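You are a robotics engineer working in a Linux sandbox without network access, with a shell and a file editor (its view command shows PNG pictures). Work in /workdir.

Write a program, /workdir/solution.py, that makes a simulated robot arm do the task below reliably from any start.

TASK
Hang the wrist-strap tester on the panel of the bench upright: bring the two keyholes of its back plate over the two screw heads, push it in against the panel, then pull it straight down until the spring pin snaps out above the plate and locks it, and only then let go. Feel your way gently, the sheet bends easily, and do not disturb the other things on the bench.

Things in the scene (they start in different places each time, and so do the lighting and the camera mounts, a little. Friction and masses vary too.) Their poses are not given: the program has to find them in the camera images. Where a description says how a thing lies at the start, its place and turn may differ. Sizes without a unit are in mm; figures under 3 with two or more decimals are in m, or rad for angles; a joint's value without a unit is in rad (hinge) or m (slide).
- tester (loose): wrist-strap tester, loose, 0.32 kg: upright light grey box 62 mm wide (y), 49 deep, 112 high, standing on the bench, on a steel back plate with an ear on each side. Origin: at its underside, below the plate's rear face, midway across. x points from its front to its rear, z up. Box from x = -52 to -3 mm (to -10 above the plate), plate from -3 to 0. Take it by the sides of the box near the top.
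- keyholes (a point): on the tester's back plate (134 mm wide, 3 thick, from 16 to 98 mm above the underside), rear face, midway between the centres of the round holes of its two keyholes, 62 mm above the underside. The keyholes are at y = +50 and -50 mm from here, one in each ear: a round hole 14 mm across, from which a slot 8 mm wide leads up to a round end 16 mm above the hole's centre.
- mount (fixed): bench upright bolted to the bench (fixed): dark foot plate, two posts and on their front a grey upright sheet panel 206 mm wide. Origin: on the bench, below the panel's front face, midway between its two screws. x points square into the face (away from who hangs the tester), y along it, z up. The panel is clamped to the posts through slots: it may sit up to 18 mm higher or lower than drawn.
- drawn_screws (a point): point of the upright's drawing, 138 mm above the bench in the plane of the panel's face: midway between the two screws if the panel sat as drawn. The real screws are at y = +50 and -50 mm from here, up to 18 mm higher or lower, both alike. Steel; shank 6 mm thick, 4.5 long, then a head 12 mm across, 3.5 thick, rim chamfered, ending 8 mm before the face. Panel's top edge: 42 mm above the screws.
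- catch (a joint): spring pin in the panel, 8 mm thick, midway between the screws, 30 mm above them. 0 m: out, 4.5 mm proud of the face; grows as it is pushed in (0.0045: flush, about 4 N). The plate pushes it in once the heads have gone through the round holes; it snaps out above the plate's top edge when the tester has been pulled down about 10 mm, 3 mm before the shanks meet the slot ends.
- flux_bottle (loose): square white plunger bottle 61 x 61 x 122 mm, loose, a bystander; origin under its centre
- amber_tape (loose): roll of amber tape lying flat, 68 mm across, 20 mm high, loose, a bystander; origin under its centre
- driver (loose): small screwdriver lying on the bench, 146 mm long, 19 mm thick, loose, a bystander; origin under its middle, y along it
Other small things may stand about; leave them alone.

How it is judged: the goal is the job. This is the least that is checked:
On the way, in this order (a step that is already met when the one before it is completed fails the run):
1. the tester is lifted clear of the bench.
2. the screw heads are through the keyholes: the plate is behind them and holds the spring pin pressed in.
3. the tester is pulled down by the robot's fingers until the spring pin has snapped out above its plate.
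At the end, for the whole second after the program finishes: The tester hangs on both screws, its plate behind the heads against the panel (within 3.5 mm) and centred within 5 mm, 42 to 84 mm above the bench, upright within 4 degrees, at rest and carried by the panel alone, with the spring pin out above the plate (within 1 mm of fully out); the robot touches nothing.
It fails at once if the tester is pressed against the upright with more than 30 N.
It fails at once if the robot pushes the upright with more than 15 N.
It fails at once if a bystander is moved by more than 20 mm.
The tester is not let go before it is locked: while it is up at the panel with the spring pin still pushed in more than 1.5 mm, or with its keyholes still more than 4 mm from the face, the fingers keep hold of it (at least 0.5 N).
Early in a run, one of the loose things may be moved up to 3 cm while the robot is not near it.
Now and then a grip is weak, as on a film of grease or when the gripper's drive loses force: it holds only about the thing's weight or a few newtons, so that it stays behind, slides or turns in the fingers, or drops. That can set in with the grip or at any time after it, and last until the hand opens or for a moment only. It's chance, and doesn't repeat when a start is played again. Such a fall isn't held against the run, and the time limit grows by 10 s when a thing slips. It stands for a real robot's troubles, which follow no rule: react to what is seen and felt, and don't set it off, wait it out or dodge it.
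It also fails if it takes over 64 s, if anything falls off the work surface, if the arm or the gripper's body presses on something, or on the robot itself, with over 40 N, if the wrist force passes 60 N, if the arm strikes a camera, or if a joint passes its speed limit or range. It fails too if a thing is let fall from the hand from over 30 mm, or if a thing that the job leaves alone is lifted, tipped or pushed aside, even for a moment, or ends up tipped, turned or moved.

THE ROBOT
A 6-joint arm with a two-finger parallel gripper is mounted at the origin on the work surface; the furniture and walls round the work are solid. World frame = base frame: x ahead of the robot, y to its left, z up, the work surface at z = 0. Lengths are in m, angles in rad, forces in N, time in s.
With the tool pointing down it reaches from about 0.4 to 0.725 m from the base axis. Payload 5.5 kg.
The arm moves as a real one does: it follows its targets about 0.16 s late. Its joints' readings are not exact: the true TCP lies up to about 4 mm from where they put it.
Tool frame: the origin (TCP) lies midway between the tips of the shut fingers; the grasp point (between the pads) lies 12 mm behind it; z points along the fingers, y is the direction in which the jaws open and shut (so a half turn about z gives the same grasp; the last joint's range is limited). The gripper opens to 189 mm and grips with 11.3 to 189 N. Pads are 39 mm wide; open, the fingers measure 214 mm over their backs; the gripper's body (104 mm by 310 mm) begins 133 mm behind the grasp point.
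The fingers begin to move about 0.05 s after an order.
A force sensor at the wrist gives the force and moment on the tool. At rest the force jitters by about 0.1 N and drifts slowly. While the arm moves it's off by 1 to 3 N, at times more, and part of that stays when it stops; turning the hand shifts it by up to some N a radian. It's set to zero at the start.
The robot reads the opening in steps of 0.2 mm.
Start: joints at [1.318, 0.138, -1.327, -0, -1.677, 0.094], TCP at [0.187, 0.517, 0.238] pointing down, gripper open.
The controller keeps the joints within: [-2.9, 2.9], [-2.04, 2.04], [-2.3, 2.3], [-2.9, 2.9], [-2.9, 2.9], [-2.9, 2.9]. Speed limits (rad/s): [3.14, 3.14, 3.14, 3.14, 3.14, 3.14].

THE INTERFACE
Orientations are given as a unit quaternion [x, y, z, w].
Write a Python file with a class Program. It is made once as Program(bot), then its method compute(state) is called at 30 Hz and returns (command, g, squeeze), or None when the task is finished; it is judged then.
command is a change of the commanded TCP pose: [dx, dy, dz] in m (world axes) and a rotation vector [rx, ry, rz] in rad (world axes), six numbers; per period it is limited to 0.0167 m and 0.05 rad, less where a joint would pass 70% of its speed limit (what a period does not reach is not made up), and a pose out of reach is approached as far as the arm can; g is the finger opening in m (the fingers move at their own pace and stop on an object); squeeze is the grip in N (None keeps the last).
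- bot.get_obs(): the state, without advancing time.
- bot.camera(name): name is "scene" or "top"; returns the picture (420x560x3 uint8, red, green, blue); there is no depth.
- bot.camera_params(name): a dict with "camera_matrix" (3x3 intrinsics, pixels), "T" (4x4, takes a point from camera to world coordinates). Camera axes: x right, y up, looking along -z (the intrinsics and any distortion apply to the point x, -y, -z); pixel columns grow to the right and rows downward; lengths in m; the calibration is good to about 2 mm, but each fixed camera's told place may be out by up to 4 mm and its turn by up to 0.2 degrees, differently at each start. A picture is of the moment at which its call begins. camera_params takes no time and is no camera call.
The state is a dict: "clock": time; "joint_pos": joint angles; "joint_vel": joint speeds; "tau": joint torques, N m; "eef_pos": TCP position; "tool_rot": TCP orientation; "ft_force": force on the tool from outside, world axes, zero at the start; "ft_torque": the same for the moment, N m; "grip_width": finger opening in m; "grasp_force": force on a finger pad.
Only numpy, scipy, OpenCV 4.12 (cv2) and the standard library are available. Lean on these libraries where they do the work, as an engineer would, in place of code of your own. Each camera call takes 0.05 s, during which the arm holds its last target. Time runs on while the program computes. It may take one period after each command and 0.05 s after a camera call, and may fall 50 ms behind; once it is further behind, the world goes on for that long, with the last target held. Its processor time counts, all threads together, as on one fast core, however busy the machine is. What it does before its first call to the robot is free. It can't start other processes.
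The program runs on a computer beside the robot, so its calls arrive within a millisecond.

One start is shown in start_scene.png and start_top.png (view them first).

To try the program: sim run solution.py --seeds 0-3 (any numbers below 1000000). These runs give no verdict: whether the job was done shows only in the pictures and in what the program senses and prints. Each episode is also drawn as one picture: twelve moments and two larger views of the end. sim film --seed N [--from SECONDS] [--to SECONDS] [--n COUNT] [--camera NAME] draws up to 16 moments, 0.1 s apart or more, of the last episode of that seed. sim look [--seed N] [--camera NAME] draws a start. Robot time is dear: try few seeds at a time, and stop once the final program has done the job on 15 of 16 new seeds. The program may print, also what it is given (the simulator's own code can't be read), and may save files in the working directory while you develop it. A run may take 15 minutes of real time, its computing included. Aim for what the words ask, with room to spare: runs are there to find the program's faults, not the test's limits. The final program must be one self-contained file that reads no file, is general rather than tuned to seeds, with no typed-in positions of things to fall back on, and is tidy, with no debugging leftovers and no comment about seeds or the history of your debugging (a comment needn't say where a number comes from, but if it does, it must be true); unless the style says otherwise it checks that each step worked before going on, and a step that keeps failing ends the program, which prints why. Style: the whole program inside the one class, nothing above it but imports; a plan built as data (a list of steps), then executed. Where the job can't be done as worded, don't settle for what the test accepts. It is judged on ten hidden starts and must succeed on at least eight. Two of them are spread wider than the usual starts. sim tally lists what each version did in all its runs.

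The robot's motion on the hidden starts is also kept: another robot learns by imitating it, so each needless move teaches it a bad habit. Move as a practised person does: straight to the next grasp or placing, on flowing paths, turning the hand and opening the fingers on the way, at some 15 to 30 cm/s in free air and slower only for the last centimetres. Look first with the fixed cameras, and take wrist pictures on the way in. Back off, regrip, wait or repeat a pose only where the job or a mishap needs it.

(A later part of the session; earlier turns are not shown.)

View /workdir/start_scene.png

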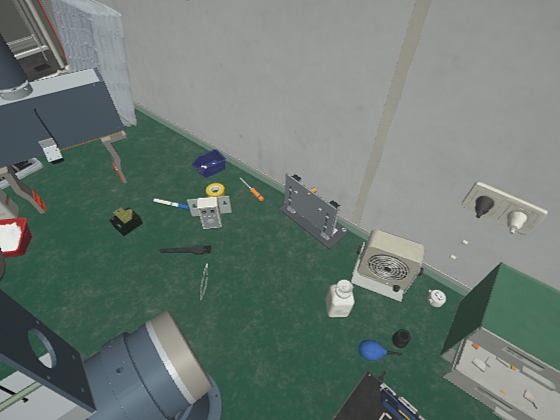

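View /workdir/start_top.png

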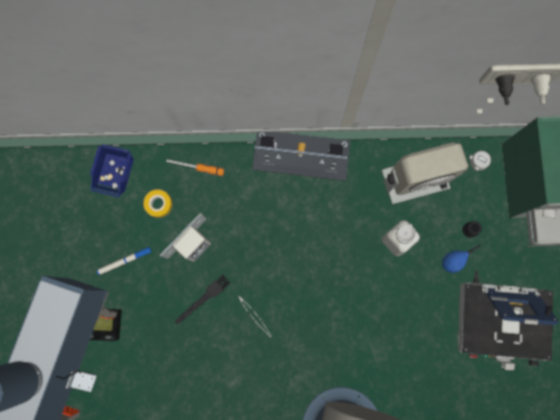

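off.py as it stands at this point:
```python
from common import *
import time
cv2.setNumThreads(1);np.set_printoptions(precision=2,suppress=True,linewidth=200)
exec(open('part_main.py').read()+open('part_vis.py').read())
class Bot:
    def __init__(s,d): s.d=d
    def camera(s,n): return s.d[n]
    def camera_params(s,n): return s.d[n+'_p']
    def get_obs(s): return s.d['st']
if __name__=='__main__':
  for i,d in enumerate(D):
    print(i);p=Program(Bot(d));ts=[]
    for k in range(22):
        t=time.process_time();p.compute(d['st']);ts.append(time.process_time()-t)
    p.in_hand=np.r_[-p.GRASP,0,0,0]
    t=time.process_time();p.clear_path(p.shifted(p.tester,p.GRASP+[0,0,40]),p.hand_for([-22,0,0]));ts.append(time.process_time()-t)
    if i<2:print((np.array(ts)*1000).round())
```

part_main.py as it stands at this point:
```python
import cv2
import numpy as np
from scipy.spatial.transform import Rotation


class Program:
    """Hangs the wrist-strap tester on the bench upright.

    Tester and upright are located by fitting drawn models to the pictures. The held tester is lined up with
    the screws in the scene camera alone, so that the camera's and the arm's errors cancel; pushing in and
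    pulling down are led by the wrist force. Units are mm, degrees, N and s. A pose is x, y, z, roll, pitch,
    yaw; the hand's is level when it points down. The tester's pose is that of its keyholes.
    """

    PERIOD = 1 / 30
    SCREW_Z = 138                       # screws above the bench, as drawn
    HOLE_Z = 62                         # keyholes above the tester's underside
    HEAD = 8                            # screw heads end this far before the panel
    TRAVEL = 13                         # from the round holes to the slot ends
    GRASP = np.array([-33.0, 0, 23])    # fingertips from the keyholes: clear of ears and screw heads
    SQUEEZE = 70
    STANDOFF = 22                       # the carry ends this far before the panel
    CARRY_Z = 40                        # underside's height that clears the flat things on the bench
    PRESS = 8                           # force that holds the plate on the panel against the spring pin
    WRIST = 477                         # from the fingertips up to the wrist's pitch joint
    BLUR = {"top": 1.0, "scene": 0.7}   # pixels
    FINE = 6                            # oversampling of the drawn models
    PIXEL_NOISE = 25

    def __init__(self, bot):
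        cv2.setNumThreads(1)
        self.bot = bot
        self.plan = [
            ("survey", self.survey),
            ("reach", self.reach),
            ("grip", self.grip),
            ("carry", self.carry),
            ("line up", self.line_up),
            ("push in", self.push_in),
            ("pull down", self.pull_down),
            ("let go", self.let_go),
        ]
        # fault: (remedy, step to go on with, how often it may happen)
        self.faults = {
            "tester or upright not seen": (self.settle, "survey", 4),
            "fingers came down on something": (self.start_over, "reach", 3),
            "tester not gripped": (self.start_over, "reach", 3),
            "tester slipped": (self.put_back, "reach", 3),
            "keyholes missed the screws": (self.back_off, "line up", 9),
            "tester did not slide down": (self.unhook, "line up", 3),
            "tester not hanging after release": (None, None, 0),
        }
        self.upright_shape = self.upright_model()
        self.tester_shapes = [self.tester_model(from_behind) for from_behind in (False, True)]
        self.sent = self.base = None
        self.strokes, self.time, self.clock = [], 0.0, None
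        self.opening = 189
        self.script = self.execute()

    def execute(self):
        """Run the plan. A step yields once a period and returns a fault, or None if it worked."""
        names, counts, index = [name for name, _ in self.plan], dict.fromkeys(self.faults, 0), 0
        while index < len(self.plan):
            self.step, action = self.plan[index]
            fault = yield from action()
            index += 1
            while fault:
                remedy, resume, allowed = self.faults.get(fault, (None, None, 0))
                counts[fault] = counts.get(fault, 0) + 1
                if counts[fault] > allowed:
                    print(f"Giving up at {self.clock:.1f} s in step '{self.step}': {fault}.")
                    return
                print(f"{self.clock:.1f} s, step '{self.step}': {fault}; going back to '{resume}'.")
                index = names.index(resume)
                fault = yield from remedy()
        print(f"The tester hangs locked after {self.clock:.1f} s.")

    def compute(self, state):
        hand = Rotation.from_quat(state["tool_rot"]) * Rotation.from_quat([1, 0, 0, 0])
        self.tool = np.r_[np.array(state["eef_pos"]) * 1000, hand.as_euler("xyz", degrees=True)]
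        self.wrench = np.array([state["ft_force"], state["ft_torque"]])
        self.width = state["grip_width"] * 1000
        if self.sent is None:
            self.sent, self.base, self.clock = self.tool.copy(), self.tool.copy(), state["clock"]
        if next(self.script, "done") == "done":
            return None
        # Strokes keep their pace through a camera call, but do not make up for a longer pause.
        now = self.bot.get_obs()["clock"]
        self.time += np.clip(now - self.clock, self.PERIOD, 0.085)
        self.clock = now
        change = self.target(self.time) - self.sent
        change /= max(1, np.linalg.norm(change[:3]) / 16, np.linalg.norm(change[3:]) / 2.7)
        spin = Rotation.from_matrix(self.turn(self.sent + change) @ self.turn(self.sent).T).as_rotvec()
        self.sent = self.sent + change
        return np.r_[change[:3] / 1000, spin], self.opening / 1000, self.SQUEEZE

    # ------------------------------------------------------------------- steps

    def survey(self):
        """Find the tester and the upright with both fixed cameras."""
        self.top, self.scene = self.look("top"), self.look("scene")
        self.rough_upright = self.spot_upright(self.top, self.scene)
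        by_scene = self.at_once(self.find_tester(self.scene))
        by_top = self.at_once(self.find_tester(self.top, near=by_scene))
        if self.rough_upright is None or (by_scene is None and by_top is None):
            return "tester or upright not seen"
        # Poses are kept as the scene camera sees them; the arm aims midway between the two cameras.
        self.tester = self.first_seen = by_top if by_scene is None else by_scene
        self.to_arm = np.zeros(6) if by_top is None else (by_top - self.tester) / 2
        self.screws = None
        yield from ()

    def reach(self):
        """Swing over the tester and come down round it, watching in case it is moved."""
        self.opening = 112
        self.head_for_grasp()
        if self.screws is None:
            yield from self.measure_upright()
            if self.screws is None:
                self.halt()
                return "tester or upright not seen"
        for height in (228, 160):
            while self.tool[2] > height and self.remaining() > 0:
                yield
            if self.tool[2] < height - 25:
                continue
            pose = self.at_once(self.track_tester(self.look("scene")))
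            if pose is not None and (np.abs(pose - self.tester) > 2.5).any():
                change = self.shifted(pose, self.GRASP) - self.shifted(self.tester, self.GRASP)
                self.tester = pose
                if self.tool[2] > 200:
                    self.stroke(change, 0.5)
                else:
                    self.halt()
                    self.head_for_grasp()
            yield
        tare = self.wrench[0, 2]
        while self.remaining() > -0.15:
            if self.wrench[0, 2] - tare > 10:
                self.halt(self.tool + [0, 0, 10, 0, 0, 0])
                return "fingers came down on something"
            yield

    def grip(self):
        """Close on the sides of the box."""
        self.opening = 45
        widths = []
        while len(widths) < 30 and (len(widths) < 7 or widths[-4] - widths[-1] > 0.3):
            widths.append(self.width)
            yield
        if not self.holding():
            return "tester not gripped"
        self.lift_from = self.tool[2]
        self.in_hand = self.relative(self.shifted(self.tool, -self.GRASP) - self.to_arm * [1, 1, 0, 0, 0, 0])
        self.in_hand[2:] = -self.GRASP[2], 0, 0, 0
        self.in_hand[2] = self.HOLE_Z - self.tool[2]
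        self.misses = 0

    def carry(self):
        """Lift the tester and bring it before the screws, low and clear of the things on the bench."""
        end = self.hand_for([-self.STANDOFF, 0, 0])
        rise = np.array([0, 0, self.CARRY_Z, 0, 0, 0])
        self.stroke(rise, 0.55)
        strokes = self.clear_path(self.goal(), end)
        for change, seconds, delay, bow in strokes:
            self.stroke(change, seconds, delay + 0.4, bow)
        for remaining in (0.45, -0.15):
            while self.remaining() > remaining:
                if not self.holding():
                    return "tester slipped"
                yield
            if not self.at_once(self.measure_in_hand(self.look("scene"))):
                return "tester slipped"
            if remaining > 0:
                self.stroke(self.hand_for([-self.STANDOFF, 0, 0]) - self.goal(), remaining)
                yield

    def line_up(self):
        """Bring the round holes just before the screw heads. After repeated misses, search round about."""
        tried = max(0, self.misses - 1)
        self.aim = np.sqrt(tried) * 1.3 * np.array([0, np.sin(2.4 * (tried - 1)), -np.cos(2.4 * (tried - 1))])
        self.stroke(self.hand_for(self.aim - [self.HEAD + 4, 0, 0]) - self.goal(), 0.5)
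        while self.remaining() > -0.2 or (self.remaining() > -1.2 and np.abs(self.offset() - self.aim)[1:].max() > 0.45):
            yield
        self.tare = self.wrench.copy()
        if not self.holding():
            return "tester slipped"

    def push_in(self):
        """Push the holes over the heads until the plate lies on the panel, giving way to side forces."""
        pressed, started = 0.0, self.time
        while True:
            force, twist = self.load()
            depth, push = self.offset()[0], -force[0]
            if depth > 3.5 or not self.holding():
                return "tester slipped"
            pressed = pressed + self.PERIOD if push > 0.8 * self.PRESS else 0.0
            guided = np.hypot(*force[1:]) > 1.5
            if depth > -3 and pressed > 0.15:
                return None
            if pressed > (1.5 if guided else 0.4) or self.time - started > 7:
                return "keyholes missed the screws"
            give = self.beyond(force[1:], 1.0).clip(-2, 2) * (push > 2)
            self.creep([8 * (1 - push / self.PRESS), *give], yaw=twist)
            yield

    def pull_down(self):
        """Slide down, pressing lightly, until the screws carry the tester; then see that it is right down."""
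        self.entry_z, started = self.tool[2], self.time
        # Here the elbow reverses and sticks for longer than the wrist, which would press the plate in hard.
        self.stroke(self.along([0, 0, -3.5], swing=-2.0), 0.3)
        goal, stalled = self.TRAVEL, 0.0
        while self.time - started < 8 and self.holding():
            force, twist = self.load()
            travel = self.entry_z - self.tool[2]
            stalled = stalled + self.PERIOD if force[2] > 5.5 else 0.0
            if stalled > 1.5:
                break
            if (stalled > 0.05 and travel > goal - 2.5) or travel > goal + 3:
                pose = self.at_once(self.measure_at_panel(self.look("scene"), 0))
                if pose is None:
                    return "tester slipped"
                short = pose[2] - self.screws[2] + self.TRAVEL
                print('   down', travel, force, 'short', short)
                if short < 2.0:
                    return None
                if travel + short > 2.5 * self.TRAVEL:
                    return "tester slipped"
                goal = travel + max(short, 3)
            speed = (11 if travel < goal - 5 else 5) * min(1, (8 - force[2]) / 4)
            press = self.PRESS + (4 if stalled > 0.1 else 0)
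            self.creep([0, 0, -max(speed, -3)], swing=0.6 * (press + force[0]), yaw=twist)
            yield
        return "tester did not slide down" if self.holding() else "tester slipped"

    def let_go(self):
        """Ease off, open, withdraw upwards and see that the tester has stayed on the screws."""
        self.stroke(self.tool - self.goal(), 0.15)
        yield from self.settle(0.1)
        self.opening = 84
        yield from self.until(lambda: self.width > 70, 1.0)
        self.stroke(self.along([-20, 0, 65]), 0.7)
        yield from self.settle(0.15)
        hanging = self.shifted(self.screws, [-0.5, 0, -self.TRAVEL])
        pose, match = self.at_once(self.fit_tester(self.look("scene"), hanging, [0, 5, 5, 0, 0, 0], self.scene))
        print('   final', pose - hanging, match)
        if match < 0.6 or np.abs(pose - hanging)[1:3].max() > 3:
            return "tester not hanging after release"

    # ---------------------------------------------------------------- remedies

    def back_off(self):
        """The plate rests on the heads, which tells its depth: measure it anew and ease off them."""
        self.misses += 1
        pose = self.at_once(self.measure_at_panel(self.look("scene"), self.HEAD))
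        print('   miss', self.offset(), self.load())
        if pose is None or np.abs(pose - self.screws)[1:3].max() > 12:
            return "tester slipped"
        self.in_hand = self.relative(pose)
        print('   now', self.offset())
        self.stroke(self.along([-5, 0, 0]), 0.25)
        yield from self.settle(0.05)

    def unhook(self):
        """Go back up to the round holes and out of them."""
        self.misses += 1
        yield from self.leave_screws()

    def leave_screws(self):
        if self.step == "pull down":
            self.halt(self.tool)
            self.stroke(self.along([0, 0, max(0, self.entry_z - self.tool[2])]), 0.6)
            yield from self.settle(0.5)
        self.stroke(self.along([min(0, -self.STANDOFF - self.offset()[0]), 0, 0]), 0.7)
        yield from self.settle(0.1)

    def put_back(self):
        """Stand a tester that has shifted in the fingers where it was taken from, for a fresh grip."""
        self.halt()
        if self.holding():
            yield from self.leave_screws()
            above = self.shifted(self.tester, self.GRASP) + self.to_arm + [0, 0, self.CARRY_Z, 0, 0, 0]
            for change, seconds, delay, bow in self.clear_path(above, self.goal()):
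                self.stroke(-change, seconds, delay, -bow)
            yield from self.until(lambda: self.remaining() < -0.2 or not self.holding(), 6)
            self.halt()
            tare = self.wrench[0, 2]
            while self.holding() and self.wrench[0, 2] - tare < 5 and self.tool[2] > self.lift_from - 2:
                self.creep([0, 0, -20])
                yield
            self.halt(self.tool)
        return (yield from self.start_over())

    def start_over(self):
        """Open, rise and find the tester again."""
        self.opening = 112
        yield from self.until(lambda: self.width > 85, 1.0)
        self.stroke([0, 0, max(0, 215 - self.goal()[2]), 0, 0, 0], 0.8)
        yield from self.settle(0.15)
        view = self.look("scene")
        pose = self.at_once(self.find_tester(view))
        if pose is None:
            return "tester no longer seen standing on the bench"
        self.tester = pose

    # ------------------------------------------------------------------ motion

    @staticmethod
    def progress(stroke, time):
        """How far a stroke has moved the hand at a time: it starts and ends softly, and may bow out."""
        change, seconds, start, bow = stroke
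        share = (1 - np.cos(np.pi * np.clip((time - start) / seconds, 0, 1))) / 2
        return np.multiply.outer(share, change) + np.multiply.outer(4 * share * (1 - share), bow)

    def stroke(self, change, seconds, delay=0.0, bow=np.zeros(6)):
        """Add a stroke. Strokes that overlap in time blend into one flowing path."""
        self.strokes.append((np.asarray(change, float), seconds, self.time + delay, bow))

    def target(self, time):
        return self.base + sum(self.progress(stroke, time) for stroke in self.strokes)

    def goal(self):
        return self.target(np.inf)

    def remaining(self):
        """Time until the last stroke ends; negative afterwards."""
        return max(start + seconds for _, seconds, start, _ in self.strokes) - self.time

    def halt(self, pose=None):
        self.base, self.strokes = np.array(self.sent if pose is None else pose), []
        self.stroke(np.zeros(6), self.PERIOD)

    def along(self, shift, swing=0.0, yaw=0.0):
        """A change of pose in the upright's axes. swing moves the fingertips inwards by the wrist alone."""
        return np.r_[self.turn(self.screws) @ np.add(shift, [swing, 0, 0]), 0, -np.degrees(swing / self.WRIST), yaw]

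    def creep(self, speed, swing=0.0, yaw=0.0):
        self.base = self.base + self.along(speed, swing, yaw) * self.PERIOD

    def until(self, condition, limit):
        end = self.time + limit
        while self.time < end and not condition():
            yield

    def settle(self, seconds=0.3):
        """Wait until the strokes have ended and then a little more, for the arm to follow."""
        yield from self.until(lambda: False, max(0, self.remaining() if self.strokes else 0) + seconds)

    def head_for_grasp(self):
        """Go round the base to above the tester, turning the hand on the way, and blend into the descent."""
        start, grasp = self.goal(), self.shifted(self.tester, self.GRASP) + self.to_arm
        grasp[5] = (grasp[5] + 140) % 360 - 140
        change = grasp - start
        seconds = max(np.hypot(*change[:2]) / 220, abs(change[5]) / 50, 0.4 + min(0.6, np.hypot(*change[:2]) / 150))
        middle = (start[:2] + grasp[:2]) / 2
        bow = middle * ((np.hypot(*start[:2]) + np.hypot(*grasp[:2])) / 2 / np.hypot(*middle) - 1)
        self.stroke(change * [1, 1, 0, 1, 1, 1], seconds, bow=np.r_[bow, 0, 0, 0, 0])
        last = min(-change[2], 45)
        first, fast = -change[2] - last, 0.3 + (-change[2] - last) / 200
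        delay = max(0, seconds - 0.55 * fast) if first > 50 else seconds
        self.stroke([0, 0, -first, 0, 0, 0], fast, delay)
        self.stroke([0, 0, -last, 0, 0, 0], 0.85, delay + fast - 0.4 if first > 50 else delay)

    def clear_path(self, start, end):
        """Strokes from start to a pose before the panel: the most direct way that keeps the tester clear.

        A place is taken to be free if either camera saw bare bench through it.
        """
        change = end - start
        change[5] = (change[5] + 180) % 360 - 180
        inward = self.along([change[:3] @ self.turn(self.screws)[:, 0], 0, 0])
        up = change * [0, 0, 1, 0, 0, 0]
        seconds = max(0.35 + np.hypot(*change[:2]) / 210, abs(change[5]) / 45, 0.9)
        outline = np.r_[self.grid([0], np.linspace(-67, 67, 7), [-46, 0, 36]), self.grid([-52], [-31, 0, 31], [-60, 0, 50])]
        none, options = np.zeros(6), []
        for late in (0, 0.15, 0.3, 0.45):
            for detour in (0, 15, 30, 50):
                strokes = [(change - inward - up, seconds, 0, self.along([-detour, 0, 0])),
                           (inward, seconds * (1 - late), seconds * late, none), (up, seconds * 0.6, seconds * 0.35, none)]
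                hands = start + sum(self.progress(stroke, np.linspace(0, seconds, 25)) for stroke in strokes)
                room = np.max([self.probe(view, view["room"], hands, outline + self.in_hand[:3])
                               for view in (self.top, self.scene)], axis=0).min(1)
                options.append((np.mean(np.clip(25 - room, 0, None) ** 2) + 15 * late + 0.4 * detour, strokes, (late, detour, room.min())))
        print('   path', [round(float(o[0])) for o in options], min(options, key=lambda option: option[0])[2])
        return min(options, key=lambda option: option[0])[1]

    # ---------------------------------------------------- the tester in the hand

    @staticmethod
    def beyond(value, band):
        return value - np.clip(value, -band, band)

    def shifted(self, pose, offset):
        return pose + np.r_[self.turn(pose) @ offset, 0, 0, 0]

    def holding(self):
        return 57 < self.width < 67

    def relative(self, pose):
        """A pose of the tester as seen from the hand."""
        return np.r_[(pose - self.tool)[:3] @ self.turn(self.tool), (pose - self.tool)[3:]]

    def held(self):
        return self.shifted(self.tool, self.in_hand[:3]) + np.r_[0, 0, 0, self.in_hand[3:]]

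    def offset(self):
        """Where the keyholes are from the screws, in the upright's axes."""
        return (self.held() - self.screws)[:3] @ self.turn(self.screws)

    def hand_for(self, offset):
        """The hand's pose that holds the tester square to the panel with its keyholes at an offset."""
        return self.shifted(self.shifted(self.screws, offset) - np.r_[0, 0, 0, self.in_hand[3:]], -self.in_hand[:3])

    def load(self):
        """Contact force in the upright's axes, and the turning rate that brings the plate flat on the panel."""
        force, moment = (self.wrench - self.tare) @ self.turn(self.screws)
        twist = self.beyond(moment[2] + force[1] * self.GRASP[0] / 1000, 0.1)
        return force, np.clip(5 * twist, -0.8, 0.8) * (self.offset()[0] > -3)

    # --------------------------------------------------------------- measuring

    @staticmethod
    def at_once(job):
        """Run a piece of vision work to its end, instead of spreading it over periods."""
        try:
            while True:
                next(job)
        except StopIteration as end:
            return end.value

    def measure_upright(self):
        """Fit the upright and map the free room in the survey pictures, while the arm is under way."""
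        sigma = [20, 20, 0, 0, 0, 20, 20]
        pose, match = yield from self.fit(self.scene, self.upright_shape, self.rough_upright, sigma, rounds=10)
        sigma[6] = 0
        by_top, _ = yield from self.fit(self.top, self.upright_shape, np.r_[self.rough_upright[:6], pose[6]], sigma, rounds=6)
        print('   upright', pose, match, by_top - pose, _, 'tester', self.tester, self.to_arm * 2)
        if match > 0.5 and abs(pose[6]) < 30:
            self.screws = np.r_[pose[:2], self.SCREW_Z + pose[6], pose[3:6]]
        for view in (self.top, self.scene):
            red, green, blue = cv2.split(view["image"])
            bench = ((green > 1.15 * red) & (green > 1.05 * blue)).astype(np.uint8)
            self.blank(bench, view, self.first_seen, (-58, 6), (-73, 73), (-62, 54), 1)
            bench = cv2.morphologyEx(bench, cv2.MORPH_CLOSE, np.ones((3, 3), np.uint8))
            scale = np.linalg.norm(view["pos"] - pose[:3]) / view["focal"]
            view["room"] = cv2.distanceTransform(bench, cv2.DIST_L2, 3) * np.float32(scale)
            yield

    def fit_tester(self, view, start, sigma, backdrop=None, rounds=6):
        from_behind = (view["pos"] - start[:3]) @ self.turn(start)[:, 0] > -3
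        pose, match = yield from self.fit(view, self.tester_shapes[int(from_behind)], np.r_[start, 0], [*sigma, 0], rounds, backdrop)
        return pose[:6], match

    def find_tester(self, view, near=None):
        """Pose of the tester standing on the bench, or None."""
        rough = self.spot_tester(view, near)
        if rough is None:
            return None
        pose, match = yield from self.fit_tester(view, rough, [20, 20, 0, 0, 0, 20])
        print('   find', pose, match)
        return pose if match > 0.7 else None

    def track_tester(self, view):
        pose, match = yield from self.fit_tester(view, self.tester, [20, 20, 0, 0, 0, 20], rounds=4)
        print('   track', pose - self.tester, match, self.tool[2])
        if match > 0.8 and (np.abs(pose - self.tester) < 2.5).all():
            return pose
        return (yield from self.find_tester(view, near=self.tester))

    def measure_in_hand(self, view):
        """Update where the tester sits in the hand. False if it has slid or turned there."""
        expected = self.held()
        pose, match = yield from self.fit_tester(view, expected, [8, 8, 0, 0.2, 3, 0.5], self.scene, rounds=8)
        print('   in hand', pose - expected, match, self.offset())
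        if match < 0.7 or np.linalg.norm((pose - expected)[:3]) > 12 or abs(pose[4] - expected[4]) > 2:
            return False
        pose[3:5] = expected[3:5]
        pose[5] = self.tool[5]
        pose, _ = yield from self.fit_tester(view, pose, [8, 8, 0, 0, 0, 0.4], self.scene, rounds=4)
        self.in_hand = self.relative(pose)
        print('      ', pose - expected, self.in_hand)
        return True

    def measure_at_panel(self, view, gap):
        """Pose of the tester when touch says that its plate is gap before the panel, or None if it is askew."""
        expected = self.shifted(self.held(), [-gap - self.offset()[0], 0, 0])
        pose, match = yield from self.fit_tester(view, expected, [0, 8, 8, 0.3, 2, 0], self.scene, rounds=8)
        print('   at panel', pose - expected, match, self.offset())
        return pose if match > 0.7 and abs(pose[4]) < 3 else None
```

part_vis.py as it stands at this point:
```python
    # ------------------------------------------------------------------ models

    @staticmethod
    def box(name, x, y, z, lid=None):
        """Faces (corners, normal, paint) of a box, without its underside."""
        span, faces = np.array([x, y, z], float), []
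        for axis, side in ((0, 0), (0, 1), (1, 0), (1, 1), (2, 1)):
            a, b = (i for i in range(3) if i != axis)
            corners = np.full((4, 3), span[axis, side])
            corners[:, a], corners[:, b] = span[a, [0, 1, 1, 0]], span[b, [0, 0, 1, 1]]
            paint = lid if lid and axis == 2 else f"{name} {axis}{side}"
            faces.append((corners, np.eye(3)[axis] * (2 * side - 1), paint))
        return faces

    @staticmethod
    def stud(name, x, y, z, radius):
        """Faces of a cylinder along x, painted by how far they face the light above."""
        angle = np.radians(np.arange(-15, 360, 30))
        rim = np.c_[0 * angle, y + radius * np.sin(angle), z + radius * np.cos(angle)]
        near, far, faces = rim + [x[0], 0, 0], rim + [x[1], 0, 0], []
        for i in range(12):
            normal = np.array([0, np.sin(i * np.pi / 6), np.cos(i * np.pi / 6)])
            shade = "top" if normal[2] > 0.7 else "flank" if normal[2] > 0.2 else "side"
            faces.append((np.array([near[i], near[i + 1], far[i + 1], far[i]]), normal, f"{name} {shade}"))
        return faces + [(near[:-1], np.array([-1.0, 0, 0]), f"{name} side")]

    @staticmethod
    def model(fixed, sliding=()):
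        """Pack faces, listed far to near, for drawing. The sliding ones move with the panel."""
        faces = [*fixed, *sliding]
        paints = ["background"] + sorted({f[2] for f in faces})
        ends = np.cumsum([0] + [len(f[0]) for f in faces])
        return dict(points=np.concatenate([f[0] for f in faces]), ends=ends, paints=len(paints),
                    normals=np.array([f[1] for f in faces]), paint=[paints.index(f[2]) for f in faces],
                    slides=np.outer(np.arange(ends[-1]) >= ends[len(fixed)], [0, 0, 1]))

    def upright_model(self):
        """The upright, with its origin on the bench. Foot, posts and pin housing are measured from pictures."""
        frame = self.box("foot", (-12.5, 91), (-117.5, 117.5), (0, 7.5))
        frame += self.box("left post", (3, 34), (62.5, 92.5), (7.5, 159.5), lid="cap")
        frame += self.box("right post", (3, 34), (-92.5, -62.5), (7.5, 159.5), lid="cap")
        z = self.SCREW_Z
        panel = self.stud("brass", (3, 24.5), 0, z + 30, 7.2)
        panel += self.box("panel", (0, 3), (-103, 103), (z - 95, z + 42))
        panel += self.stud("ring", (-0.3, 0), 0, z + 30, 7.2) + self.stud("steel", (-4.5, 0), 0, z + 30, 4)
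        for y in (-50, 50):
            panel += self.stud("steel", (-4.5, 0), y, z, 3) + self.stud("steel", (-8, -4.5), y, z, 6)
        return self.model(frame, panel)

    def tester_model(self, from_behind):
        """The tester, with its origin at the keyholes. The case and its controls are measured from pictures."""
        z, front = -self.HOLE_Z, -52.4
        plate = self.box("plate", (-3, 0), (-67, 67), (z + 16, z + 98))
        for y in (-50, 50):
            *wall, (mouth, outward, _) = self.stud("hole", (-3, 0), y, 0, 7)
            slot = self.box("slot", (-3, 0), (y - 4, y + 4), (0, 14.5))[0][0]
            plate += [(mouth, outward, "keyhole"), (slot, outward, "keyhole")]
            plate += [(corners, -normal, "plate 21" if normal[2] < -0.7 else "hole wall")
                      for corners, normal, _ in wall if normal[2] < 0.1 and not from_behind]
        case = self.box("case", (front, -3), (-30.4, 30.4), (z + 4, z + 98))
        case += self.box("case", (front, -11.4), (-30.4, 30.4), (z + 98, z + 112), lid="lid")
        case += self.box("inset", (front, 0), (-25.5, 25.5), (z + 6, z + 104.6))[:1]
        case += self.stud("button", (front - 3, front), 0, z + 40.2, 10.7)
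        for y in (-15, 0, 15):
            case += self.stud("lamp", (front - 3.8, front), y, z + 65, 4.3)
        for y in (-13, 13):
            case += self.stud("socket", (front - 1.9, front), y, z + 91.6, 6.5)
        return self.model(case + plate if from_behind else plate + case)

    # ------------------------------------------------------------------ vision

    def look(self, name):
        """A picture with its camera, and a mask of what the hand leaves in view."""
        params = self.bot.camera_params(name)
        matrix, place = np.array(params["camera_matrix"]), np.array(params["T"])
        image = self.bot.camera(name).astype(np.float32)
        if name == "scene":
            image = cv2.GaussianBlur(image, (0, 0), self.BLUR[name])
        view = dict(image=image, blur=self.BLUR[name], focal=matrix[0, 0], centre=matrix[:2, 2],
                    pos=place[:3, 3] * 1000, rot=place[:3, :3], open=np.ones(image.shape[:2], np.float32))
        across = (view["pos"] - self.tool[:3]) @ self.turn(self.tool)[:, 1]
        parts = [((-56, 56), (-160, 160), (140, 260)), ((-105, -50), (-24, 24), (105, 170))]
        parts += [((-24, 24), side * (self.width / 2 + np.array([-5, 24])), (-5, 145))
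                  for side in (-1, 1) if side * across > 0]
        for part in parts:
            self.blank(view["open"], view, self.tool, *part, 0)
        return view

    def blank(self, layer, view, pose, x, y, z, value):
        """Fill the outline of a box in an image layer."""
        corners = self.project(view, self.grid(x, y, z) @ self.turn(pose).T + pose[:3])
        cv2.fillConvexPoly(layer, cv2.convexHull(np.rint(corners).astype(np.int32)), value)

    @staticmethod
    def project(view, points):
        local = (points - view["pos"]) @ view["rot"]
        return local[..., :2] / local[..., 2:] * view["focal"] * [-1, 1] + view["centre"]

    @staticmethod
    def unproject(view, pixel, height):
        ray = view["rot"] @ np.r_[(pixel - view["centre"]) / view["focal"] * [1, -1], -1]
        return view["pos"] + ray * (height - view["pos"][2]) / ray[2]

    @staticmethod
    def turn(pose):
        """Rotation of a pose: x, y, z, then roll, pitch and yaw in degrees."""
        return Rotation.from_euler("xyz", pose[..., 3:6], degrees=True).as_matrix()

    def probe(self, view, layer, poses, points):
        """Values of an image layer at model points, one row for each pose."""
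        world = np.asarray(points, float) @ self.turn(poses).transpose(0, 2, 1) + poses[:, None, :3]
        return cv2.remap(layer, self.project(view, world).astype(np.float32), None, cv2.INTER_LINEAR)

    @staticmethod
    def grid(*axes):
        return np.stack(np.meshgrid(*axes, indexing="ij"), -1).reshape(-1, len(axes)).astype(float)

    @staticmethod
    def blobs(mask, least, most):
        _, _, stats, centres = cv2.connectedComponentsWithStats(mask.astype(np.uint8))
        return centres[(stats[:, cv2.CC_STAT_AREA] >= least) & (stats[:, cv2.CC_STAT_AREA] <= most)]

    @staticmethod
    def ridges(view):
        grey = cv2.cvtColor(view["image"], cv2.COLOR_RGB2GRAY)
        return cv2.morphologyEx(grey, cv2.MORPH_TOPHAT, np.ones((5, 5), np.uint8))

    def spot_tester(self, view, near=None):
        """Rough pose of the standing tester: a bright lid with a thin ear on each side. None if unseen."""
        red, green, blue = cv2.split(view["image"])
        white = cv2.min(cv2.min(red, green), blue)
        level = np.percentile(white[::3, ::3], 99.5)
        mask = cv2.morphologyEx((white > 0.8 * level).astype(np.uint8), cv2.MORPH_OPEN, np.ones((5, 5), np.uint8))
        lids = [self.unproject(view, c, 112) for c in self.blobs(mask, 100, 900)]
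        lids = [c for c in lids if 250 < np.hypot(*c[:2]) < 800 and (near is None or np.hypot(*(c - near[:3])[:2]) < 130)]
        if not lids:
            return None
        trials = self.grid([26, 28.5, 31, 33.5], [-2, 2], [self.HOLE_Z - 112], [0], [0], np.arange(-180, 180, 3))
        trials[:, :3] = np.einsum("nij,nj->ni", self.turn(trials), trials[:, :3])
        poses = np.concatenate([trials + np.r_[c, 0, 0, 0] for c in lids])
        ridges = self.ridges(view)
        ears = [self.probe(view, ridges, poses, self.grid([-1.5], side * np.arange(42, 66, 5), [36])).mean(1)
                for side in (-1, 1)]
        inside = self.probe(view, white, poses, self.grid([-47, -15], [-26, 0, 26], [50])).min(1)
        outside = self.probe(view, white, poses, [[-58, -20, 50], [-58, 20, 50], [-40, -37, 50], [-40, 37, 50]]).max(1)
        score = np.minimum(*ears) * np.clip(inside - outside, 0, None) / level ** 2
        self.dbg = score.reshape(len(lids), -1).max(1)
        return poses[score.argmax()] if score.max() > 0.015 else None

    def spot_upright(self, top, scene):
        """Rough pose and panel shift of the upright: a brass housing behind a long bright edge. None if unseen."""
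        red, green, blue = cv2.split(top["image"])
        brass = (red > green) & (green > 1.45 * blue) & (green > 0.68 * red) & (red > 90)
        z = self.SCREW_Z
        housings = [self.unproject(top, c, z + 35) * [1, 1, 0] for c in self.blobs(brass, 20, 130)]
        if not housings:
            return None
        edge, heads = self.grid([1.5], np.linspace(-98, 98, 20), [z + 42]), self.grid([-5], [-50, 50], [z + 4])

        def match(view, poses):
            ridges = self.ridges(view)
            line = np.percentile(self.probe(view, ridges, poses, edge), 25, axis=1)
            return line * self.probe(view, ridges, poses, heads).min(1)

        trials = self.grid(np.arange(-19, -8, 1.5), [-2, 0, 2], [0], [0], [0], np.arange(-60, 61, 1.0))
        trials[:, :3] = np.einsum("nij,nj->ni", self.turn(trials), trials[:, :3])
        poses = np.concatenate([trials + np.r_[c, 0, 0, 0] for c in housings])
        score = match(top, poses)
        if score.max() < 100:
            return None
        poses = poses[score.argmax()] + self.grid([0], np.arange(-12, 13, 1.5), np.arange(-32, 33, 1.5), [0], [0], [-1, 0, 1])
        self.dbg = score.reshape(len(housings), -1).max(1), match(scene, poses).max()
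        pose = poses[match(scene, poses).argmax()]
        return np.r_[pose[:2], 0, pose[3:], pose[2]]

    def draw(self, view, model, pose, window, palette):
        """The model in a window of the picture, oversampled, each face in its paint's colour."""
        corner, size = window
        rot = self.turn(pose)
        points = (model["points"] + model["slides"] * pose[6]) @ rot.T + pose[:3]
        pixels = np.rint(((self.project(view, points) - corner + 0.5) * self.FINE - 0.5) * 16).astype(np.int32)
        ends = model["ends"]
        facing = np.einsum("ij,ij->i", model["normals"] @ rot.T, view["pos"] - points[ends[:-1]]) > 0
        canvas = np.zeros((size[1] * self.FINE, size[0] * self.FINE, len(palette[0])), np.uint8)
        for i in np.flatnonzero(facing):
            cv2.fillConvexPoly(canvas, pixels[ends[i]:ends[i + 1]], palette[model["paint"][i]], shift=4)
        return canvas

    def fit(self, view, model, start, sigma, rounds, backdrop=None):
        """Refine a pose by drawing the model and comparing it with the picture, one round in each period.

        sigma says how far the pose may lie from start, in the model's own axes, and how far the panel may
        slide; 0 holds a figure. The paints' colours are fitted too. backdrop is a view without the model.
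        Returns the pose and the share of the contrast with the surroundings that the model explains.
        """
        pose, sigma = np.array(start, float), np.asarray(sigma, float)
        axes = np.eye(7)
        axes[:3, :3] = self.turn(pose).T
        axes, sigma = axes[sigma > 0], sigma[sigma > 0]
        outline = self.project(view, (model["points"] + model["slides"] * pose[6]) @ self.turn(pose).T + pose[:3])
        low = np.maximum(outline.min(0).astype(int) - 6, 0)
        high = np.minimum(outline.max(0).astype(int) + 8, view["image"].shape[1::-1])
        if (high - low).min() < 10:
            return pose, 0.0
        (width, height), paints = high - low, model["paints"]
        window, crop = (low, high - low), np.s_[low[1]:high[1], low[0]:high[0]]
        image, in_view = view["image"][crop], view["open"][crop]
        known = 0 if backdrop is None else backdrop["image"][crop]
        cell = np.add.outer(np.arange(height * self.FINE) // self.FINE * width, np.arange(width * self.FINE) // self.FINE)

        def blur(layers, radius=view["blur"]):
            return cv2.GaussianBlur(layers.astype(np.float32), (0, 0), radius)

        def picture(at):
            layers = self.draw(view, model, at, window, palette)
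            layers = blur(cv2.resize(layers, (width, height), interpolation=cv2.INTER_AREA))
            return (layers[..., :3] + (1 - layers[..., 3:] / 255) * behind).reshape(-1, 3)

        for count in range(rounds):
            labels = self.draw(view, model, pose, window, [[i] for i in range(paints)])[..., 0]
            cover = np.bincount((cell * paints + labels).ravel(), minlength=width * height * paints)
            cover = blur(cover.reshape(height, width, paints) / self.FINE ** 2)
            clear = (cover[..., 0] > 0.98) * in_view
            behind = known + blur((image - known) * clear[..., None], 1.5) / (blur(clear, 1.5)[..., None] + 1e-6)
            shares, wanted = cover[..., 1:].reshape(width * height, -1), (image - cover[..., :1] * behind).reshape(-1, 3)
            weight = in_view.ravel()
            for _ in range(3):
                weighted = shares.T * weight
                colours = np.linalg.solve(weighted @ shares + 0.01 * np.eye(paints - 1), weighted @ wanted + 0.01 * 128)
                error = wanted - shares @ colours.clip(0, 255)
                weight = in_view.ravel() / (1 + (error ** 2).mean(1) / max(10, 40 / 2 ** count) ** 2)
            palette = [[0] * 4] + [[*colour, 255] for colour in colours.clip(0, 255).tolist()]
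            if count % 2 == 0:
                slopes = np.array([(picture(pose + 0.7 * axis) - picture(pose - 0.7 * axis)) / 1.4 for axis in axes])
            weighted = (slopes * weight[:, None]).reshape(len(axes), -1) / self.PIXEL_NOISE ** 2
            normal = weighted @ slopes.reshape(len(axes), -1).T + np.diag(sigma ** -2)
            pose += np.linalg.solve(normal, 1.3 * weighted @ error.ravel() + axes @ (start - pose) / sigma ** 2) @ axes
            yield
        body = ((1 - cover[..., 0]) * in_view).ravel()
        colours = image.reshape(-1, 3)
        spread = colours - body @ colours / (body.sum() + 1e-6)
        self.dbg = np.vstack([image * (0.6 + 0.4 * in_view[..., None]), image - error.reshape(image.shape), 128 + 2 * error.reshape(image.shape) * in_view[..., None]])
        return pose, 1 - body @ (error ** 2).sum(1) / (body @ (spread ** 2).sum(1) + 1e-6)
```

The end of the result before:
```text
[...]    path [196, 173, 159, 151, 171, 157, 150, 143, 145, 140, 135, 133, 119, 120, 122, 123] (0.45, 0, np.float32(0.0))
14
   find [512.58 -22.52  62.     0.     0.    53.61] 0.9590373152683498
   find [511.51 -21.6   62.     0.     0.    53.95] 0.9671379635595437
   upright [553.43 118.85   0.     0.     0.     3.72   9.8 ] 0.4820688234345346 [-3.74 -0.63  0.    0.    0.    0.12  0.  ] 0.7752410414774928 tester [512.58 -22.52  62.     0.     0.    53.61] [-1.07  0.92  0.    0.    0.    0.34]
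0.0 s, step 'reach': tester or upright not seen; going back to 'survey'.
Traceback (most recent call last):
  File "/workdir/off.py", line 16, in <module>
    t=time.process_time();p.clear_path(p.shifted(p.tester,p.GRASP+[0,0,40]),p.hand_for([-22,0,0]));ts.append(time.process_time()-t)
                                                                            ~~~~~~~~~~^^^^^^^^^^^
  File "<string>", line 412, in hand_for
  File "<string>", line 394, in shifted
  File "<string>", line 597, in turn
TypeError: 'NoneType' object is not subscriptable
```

```bash
cd /workdir; python3 - <<'E'
s=open('part_main.py').read()
s=s.replace("if match > 0.5 and abs(pose[6]) < 30:","if match > 0.25 and abs(pose[6]) < 30:")
s=s.replace("""(-62, 54), 1)
""","""(-62, 54), 1)
            self.blank(bench, view, pose, (-20, 98), (-124, 124), (0, 10), 1)
            self.blank(bench, view, pose, (-10, 40), (-110, 110), (0, 185 + pose[6]), 1)
""")
s=s.replace("""                room = np.max([self.probe(view, view["room"], hands, outline + self.in_hand[:3])
                               for view in (self.top, self.scene)], axis=0).min(1)
                options.append((np.mean(np.clip(25 - room, 0, None) ** 2) + 15 * late + 0.4 * detour, strokes, (late, detour, room.min())))
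""","""                points = self.place(hands, outline + self.in_hand[:3])
                room = np.maximum(*(self.probe(view, view["room"], points) for view in (self.top, self.scene)))
                x, y, _ = np.moveaxis((points - self.screws[:3]) @ self.turn(self.screws), -1, 0)
                room = np.minimum(room, np.hypot(np.minimum(x, 0), self.beyond(y, 118))).min(1)
                options.append((np.mean(np.clip(22 - room, 0, None) ** 2) + 5 * late + 0.15 * detour, strokes, (late, detour, room.min())))
""").replace("A place is taken to be free if either camera saw bare bench through it.","A place away from the upright is taken to be free if either camera saw bare bench through it.")
open('part_main.py','w').write(s)
s=open('part_vis.py').read()
s=s.replace('''    def probe(self, view, layer, poses, points):
        """Values of an image layer at model points, one row for each pose."""
        world = np.asarray(points, float) @ self.turn(poses).transpose(0, 2, 1) + poses[:, None, :3]
        return cv2.remap(layer, self.project(view, world).astype(np.float32), None, cv2.INTER_LINEAR)
''','''    def place(self, poses, points):
        """Model points in the world, one row for each pose."""
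        return np.asarray(points, float) @ self.turn(poses).transpose(0, 2, 1) + poses[:, None, :3]

    def probe(self, view, layer, points):
        """Values of an image layer where rows of world points are seen."""
        return cv2.remap(layer, self.project(view, points).astype(np.float32), None, cv2.INTER_LINEAR)
''')
a=s.index("        ridges = self.ridges(view)\n        ears");b=s.index("        score = np.minimum(*ears)")
s=s[:a]+'''        ears = self.probe(view, self.ridges(view), self.place(poses, self.grid([-1.5], np.r_[-62:-41:5, 42:63:5], [36])))
        ears = ears[:, :5].mean(1), ears[:, 5:].mean(1)
        inside = self.probe(view, white, self.place(poses, self.grid([-47, -15], [-26, 0, 26], [50]))).min(1)
        around = [[-58, -20, 50], [-58, 20, 50], [-40, -37, 50], [-40, 37, 50]]
        outside = self.probe(view, white, self.place(poses, around)).max(1)
'''+s[b:]
a=s.index("        edge, heads =");b=s.index("        trials = self.grid(np.arange(-19")
s=s[:a]+'''        marks = np.r_[self.grid([-5], [-50, 50], [z + 4]), self.grid([1.5], np.linspace(-98, 98, 16), [z + 42])]

        def match(view, poses):
            values = self.probe(view, self.ridges(view), self.place(poses, marks))
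            return values[:, 2:].mean(1) * values[:, :2].min(1)

'''+s[b:]
s=s.replace('''        self.dbg = score.reshape(len(housings), -1).max(1), match(scene, poses).max()
        pose = poses[match(scene, poses).argmax()]
''','''        red, green, blue = cv2.split(scene["image"])
        yellow = self.probe(scene, green - blue, self.place(poses, [[20, 0, z + 35]]))[:, 0]
        print('   spot', score.reshape(len(housings), -1).max(1), match(scene, poses).max(), yellow.max())
        pose = poses[(match(scene, poses) * yellow).argmax()]
''')
open('part_vis.py','w').write(s)
E
OPENBLAS_NUM_THREADS=1 python3 off.py | grep -v find | cut -c1-150
```

```text
0
   spot [2507.65   20.87    2.38] 1123.5831 98.9977
   upright [616.39 124.35   0.     0.     0.     8.8  -13.49] 0.8164341712241855 [3.5  0.23 0.   0.   0.   0.11 0.  ] 0.7856704664206287 tester [480.5
   path [0, 2, 4, 8, 1, 3, 5, 8, 2, 4, 6, 9, 2, 4, 7, 10] (0, 0, np.float64(21.99999999999993))
[211.   9.  17.   8.  17.   8.  19.   8.  18.   8.  20.  10.  17.  10.  18.   9.   5.   3.   0.   0.   0.   0.   8.]
1
   spot [  45.61   31.38 1907.44    3.12] 2188.4224 95.358765
   upright [570.87 105.71   0.     0.     0.    -4.18  -8.32] 0.833940972225458 [-4.39  4.47  0.    0.    0.   -0.11  0.  ] 0.8614646067342976 tester 
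   path [0, 2, 4, 8, 1, 3, 5, 8, 2, 4, 6, 9, 2, 4, 7, 10] (0, 0, np.float64(21.999999999999968))
[166.   8.  14.   7.  14.   7.  14.   7.  13.   7.  11.   5.  10.   5.  10.   6.   3.   2.   0.   0.   0.   0.   5.]
2
   spot [4079.58] 2580.8994 109.34868
   upright [597.76 138.7    0.     0.     0.    -1.7   -0.68] 0.7705413198185325 [ 6.33 -2.18  0.    0.    0.   -0.12  0.  ] 0.8196956661051242 tester
   path [0, 2, 4, 8, 1, 3, 5, 8, 2, 4, 6, 9, 2, 4, 7, 10] (0, 0, np.float64(21.999999999999954))
3
   spot [2245.98   31.55    3.55] 2150.4268 86.06091
   upright [550.89 126.98   0.     0.     0.    -1.61  16.16] 0.7320912459454947 [-0.25 -3.14  0.    0.    0.   -0.04  0.  ] 0.7981241784153057 tester
   path [0, 2, 4, 8, 1, 3, 5, 8, 2, 4, 6, 9, 2, 4, 7, 10] (0, 0, np.float64(21.999999999999876))
4
   spot [2465.5     3.08] 1943.3563 97.82153
   upright [614.03  91.33   0.     0.     0.    10.9   -5.43] 0.8369964504428105 [-0.64  3.42  0.    0.    0.   -0.25  0.  ] 0.7029756224146808 tester
   path [0, 2, 4, 8, 1, 3, 5, 8, 2, 4, 6, 9, 2, 4, 7, 10] (0, 0, np.float64(21.999999999999968))
5
   spot [1698.94] 2307.8584 112.5383
   upright [587.85 119.22   0.     0.     0.    -1.36  -8.11] 0.7711397682540292 [ 0.41 -0.97  0.    0.    0.   -0.2   0.  ] 0.7850988479909222 tester
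   path [0, 2, 4, 8, 1, 3, 5, 8, 2, 4, 6, 9, 2, 4, 7, 10] (0, 0, np.float64(22.000000000000025))
6
   spot [2077.1    2.1] 3365.9973 83.89025
   upright [562.19  31.76   0.     0.     0.   -12.12 -14.59] 0.6280659942212401 [-4.95 -5.18  0.    0.    0.   -0.1   0.  ] 0.7200708962494063 tester
   path [0, 2, 4, 8, 1, 3, 5, 8, 2, 4, 6, 9, 2, 4, 7, 10] (0, 0, np.float64(21.999999999999886))
7
   spot [2396.43   16.4     2.94] 2272.0652 105.907234
   upright [591.4   51.07   0.     0.     0.    -6.24 -12.48] 0.7636301038309105 [-0.5   0.34  0.    0.    0.    0.26  0.  ] 0.7534642038934779 tester
   path [0, 2, 4, 8, 1, 3, 5, 8, 2, 4, 6, 9, 2, 4, 7, 10] (0, 0, np.float64(21.999999999999975))
8
   spot [2812.89] 3365.409 102.80656
   upright [592.08  40.58   0.     0.     0.    -8.03 -13.03] 0.7276074797479419 [-3.    0.75  0.    0.    0.    0.03  0.  ] 0.7213403765488776 tester
   path [0, 2, 4, 8, 1, 3, 5, 8, 2, 4, 6, 9, 2, 4, 7, 10] (0, 0, np.float64(21.999999999999886))
9
   spot [  16.04 2296.12    3.31] 2440.8098 99.09577
   upright [582.13 139.77   0.     0.     0.   -12.37   9.56] 0.6436542384069139 [ 5.68 -1.48  0.    0.    0.   -0.16  0.  ] 0.7225143907041374 tester
   path [4, 3, 4, 8, 3, 3, 5, 8, 3, 4, 6, 9, 4, 4, 7, 10] (0.15, 0, np.float64(17.00356674194336))
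10
   spot [1514.65   22.8     1.59] 925.43604 103.25074
   upright [616.34  96.73   0.     0.     0.    -8.83  -1.87] 0.7195261201334229 [-3.07 -1.39  0.    0.    0.   -0.15  0.  ] 0.8693596310303344 tester
   path [0, 2, 4, 8, 1, 3, 5, 8, 2, 4, 6, 9, 2, 4, 7, 10] (0, 0, np.float64(21.999999999999957))
11
   spot [  17.58 2154.4     2.29] 895.71234 85.920456
   upright [593.38  60.93   0.     0.     0.     4.35 -10.53] 0.8058547935315936 [-0.93  0.55  0.    0.    0.   -0.21  0.  ] 0.7681007581197842 tester
   path [0, 2, 4, 8, 1, 3, 5, 8, 2, 4, 6, 9, 2, 4, 7, 10] (0, 0, np.float64(21.99999999999987))
12
   spot [2977.77] 3428.7925 103.933205
   upright [611.06   9.31   0.     0.     0.    -9.9   14.  ] 0.6695372834024953 [ 0.73  3.27  0.    0.    0.   -0.16  0.  ] 0.793807884962927 tester 
   path [0, 2, 4, 8, 1, 3, 5, 8, 2, 4, 6, 9, 2, 4, 7, 10] (0, 0, np.float64(18.691404342651367))
13
   spot [2180.11   28.35    2.34] 1726.0839 91.43249
   upright [620.59  49.75   0.     0.     0.   -10.6    9.33] 0.6594599902955769 [5.98 1.88 0.   0.   0.   0.15 0.  ] 0.7568725777349873 tester [440.0
   path [0, 2, 4, 8, 1, 3, 5, 8, 2, 4, 6, 9, 2, 4, 7, 10] (0, 0, np.float64(22.000000000000018))
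14
   spot [1882.09    3.64] 943.8736 87.980225
   upright [553.47 118.87   0.     0.     0.     3.73   9.74] 0.4818749409203771 [-3.76 -0.64  0.    0.    0.    0.11  0.  ] 0.7751447384626702 tester
   path [39, 2, 4, 8, 28, 3, 5, 8, 17, 4, 6, 9, 8, 4, 7, 10] (0, 15, np.float64(21.642732905088085))
15
   spot [2082.57   16.46] 598.5458 103.45476
   upright [582.64  38.66   0.     0.     0.     1.1   12.61] 0.7843462091349042 [3.89 3.68 0.   0.   0.   0.29 0.  ] 0.6860910071207622 tester [392.9
   path [0, 2, 5, 19, 1, 9, 31, 56, 16, 43, 57, 58, 30, 49, 59, 64] (0, 0, np.float64(22.000000000000032))
```

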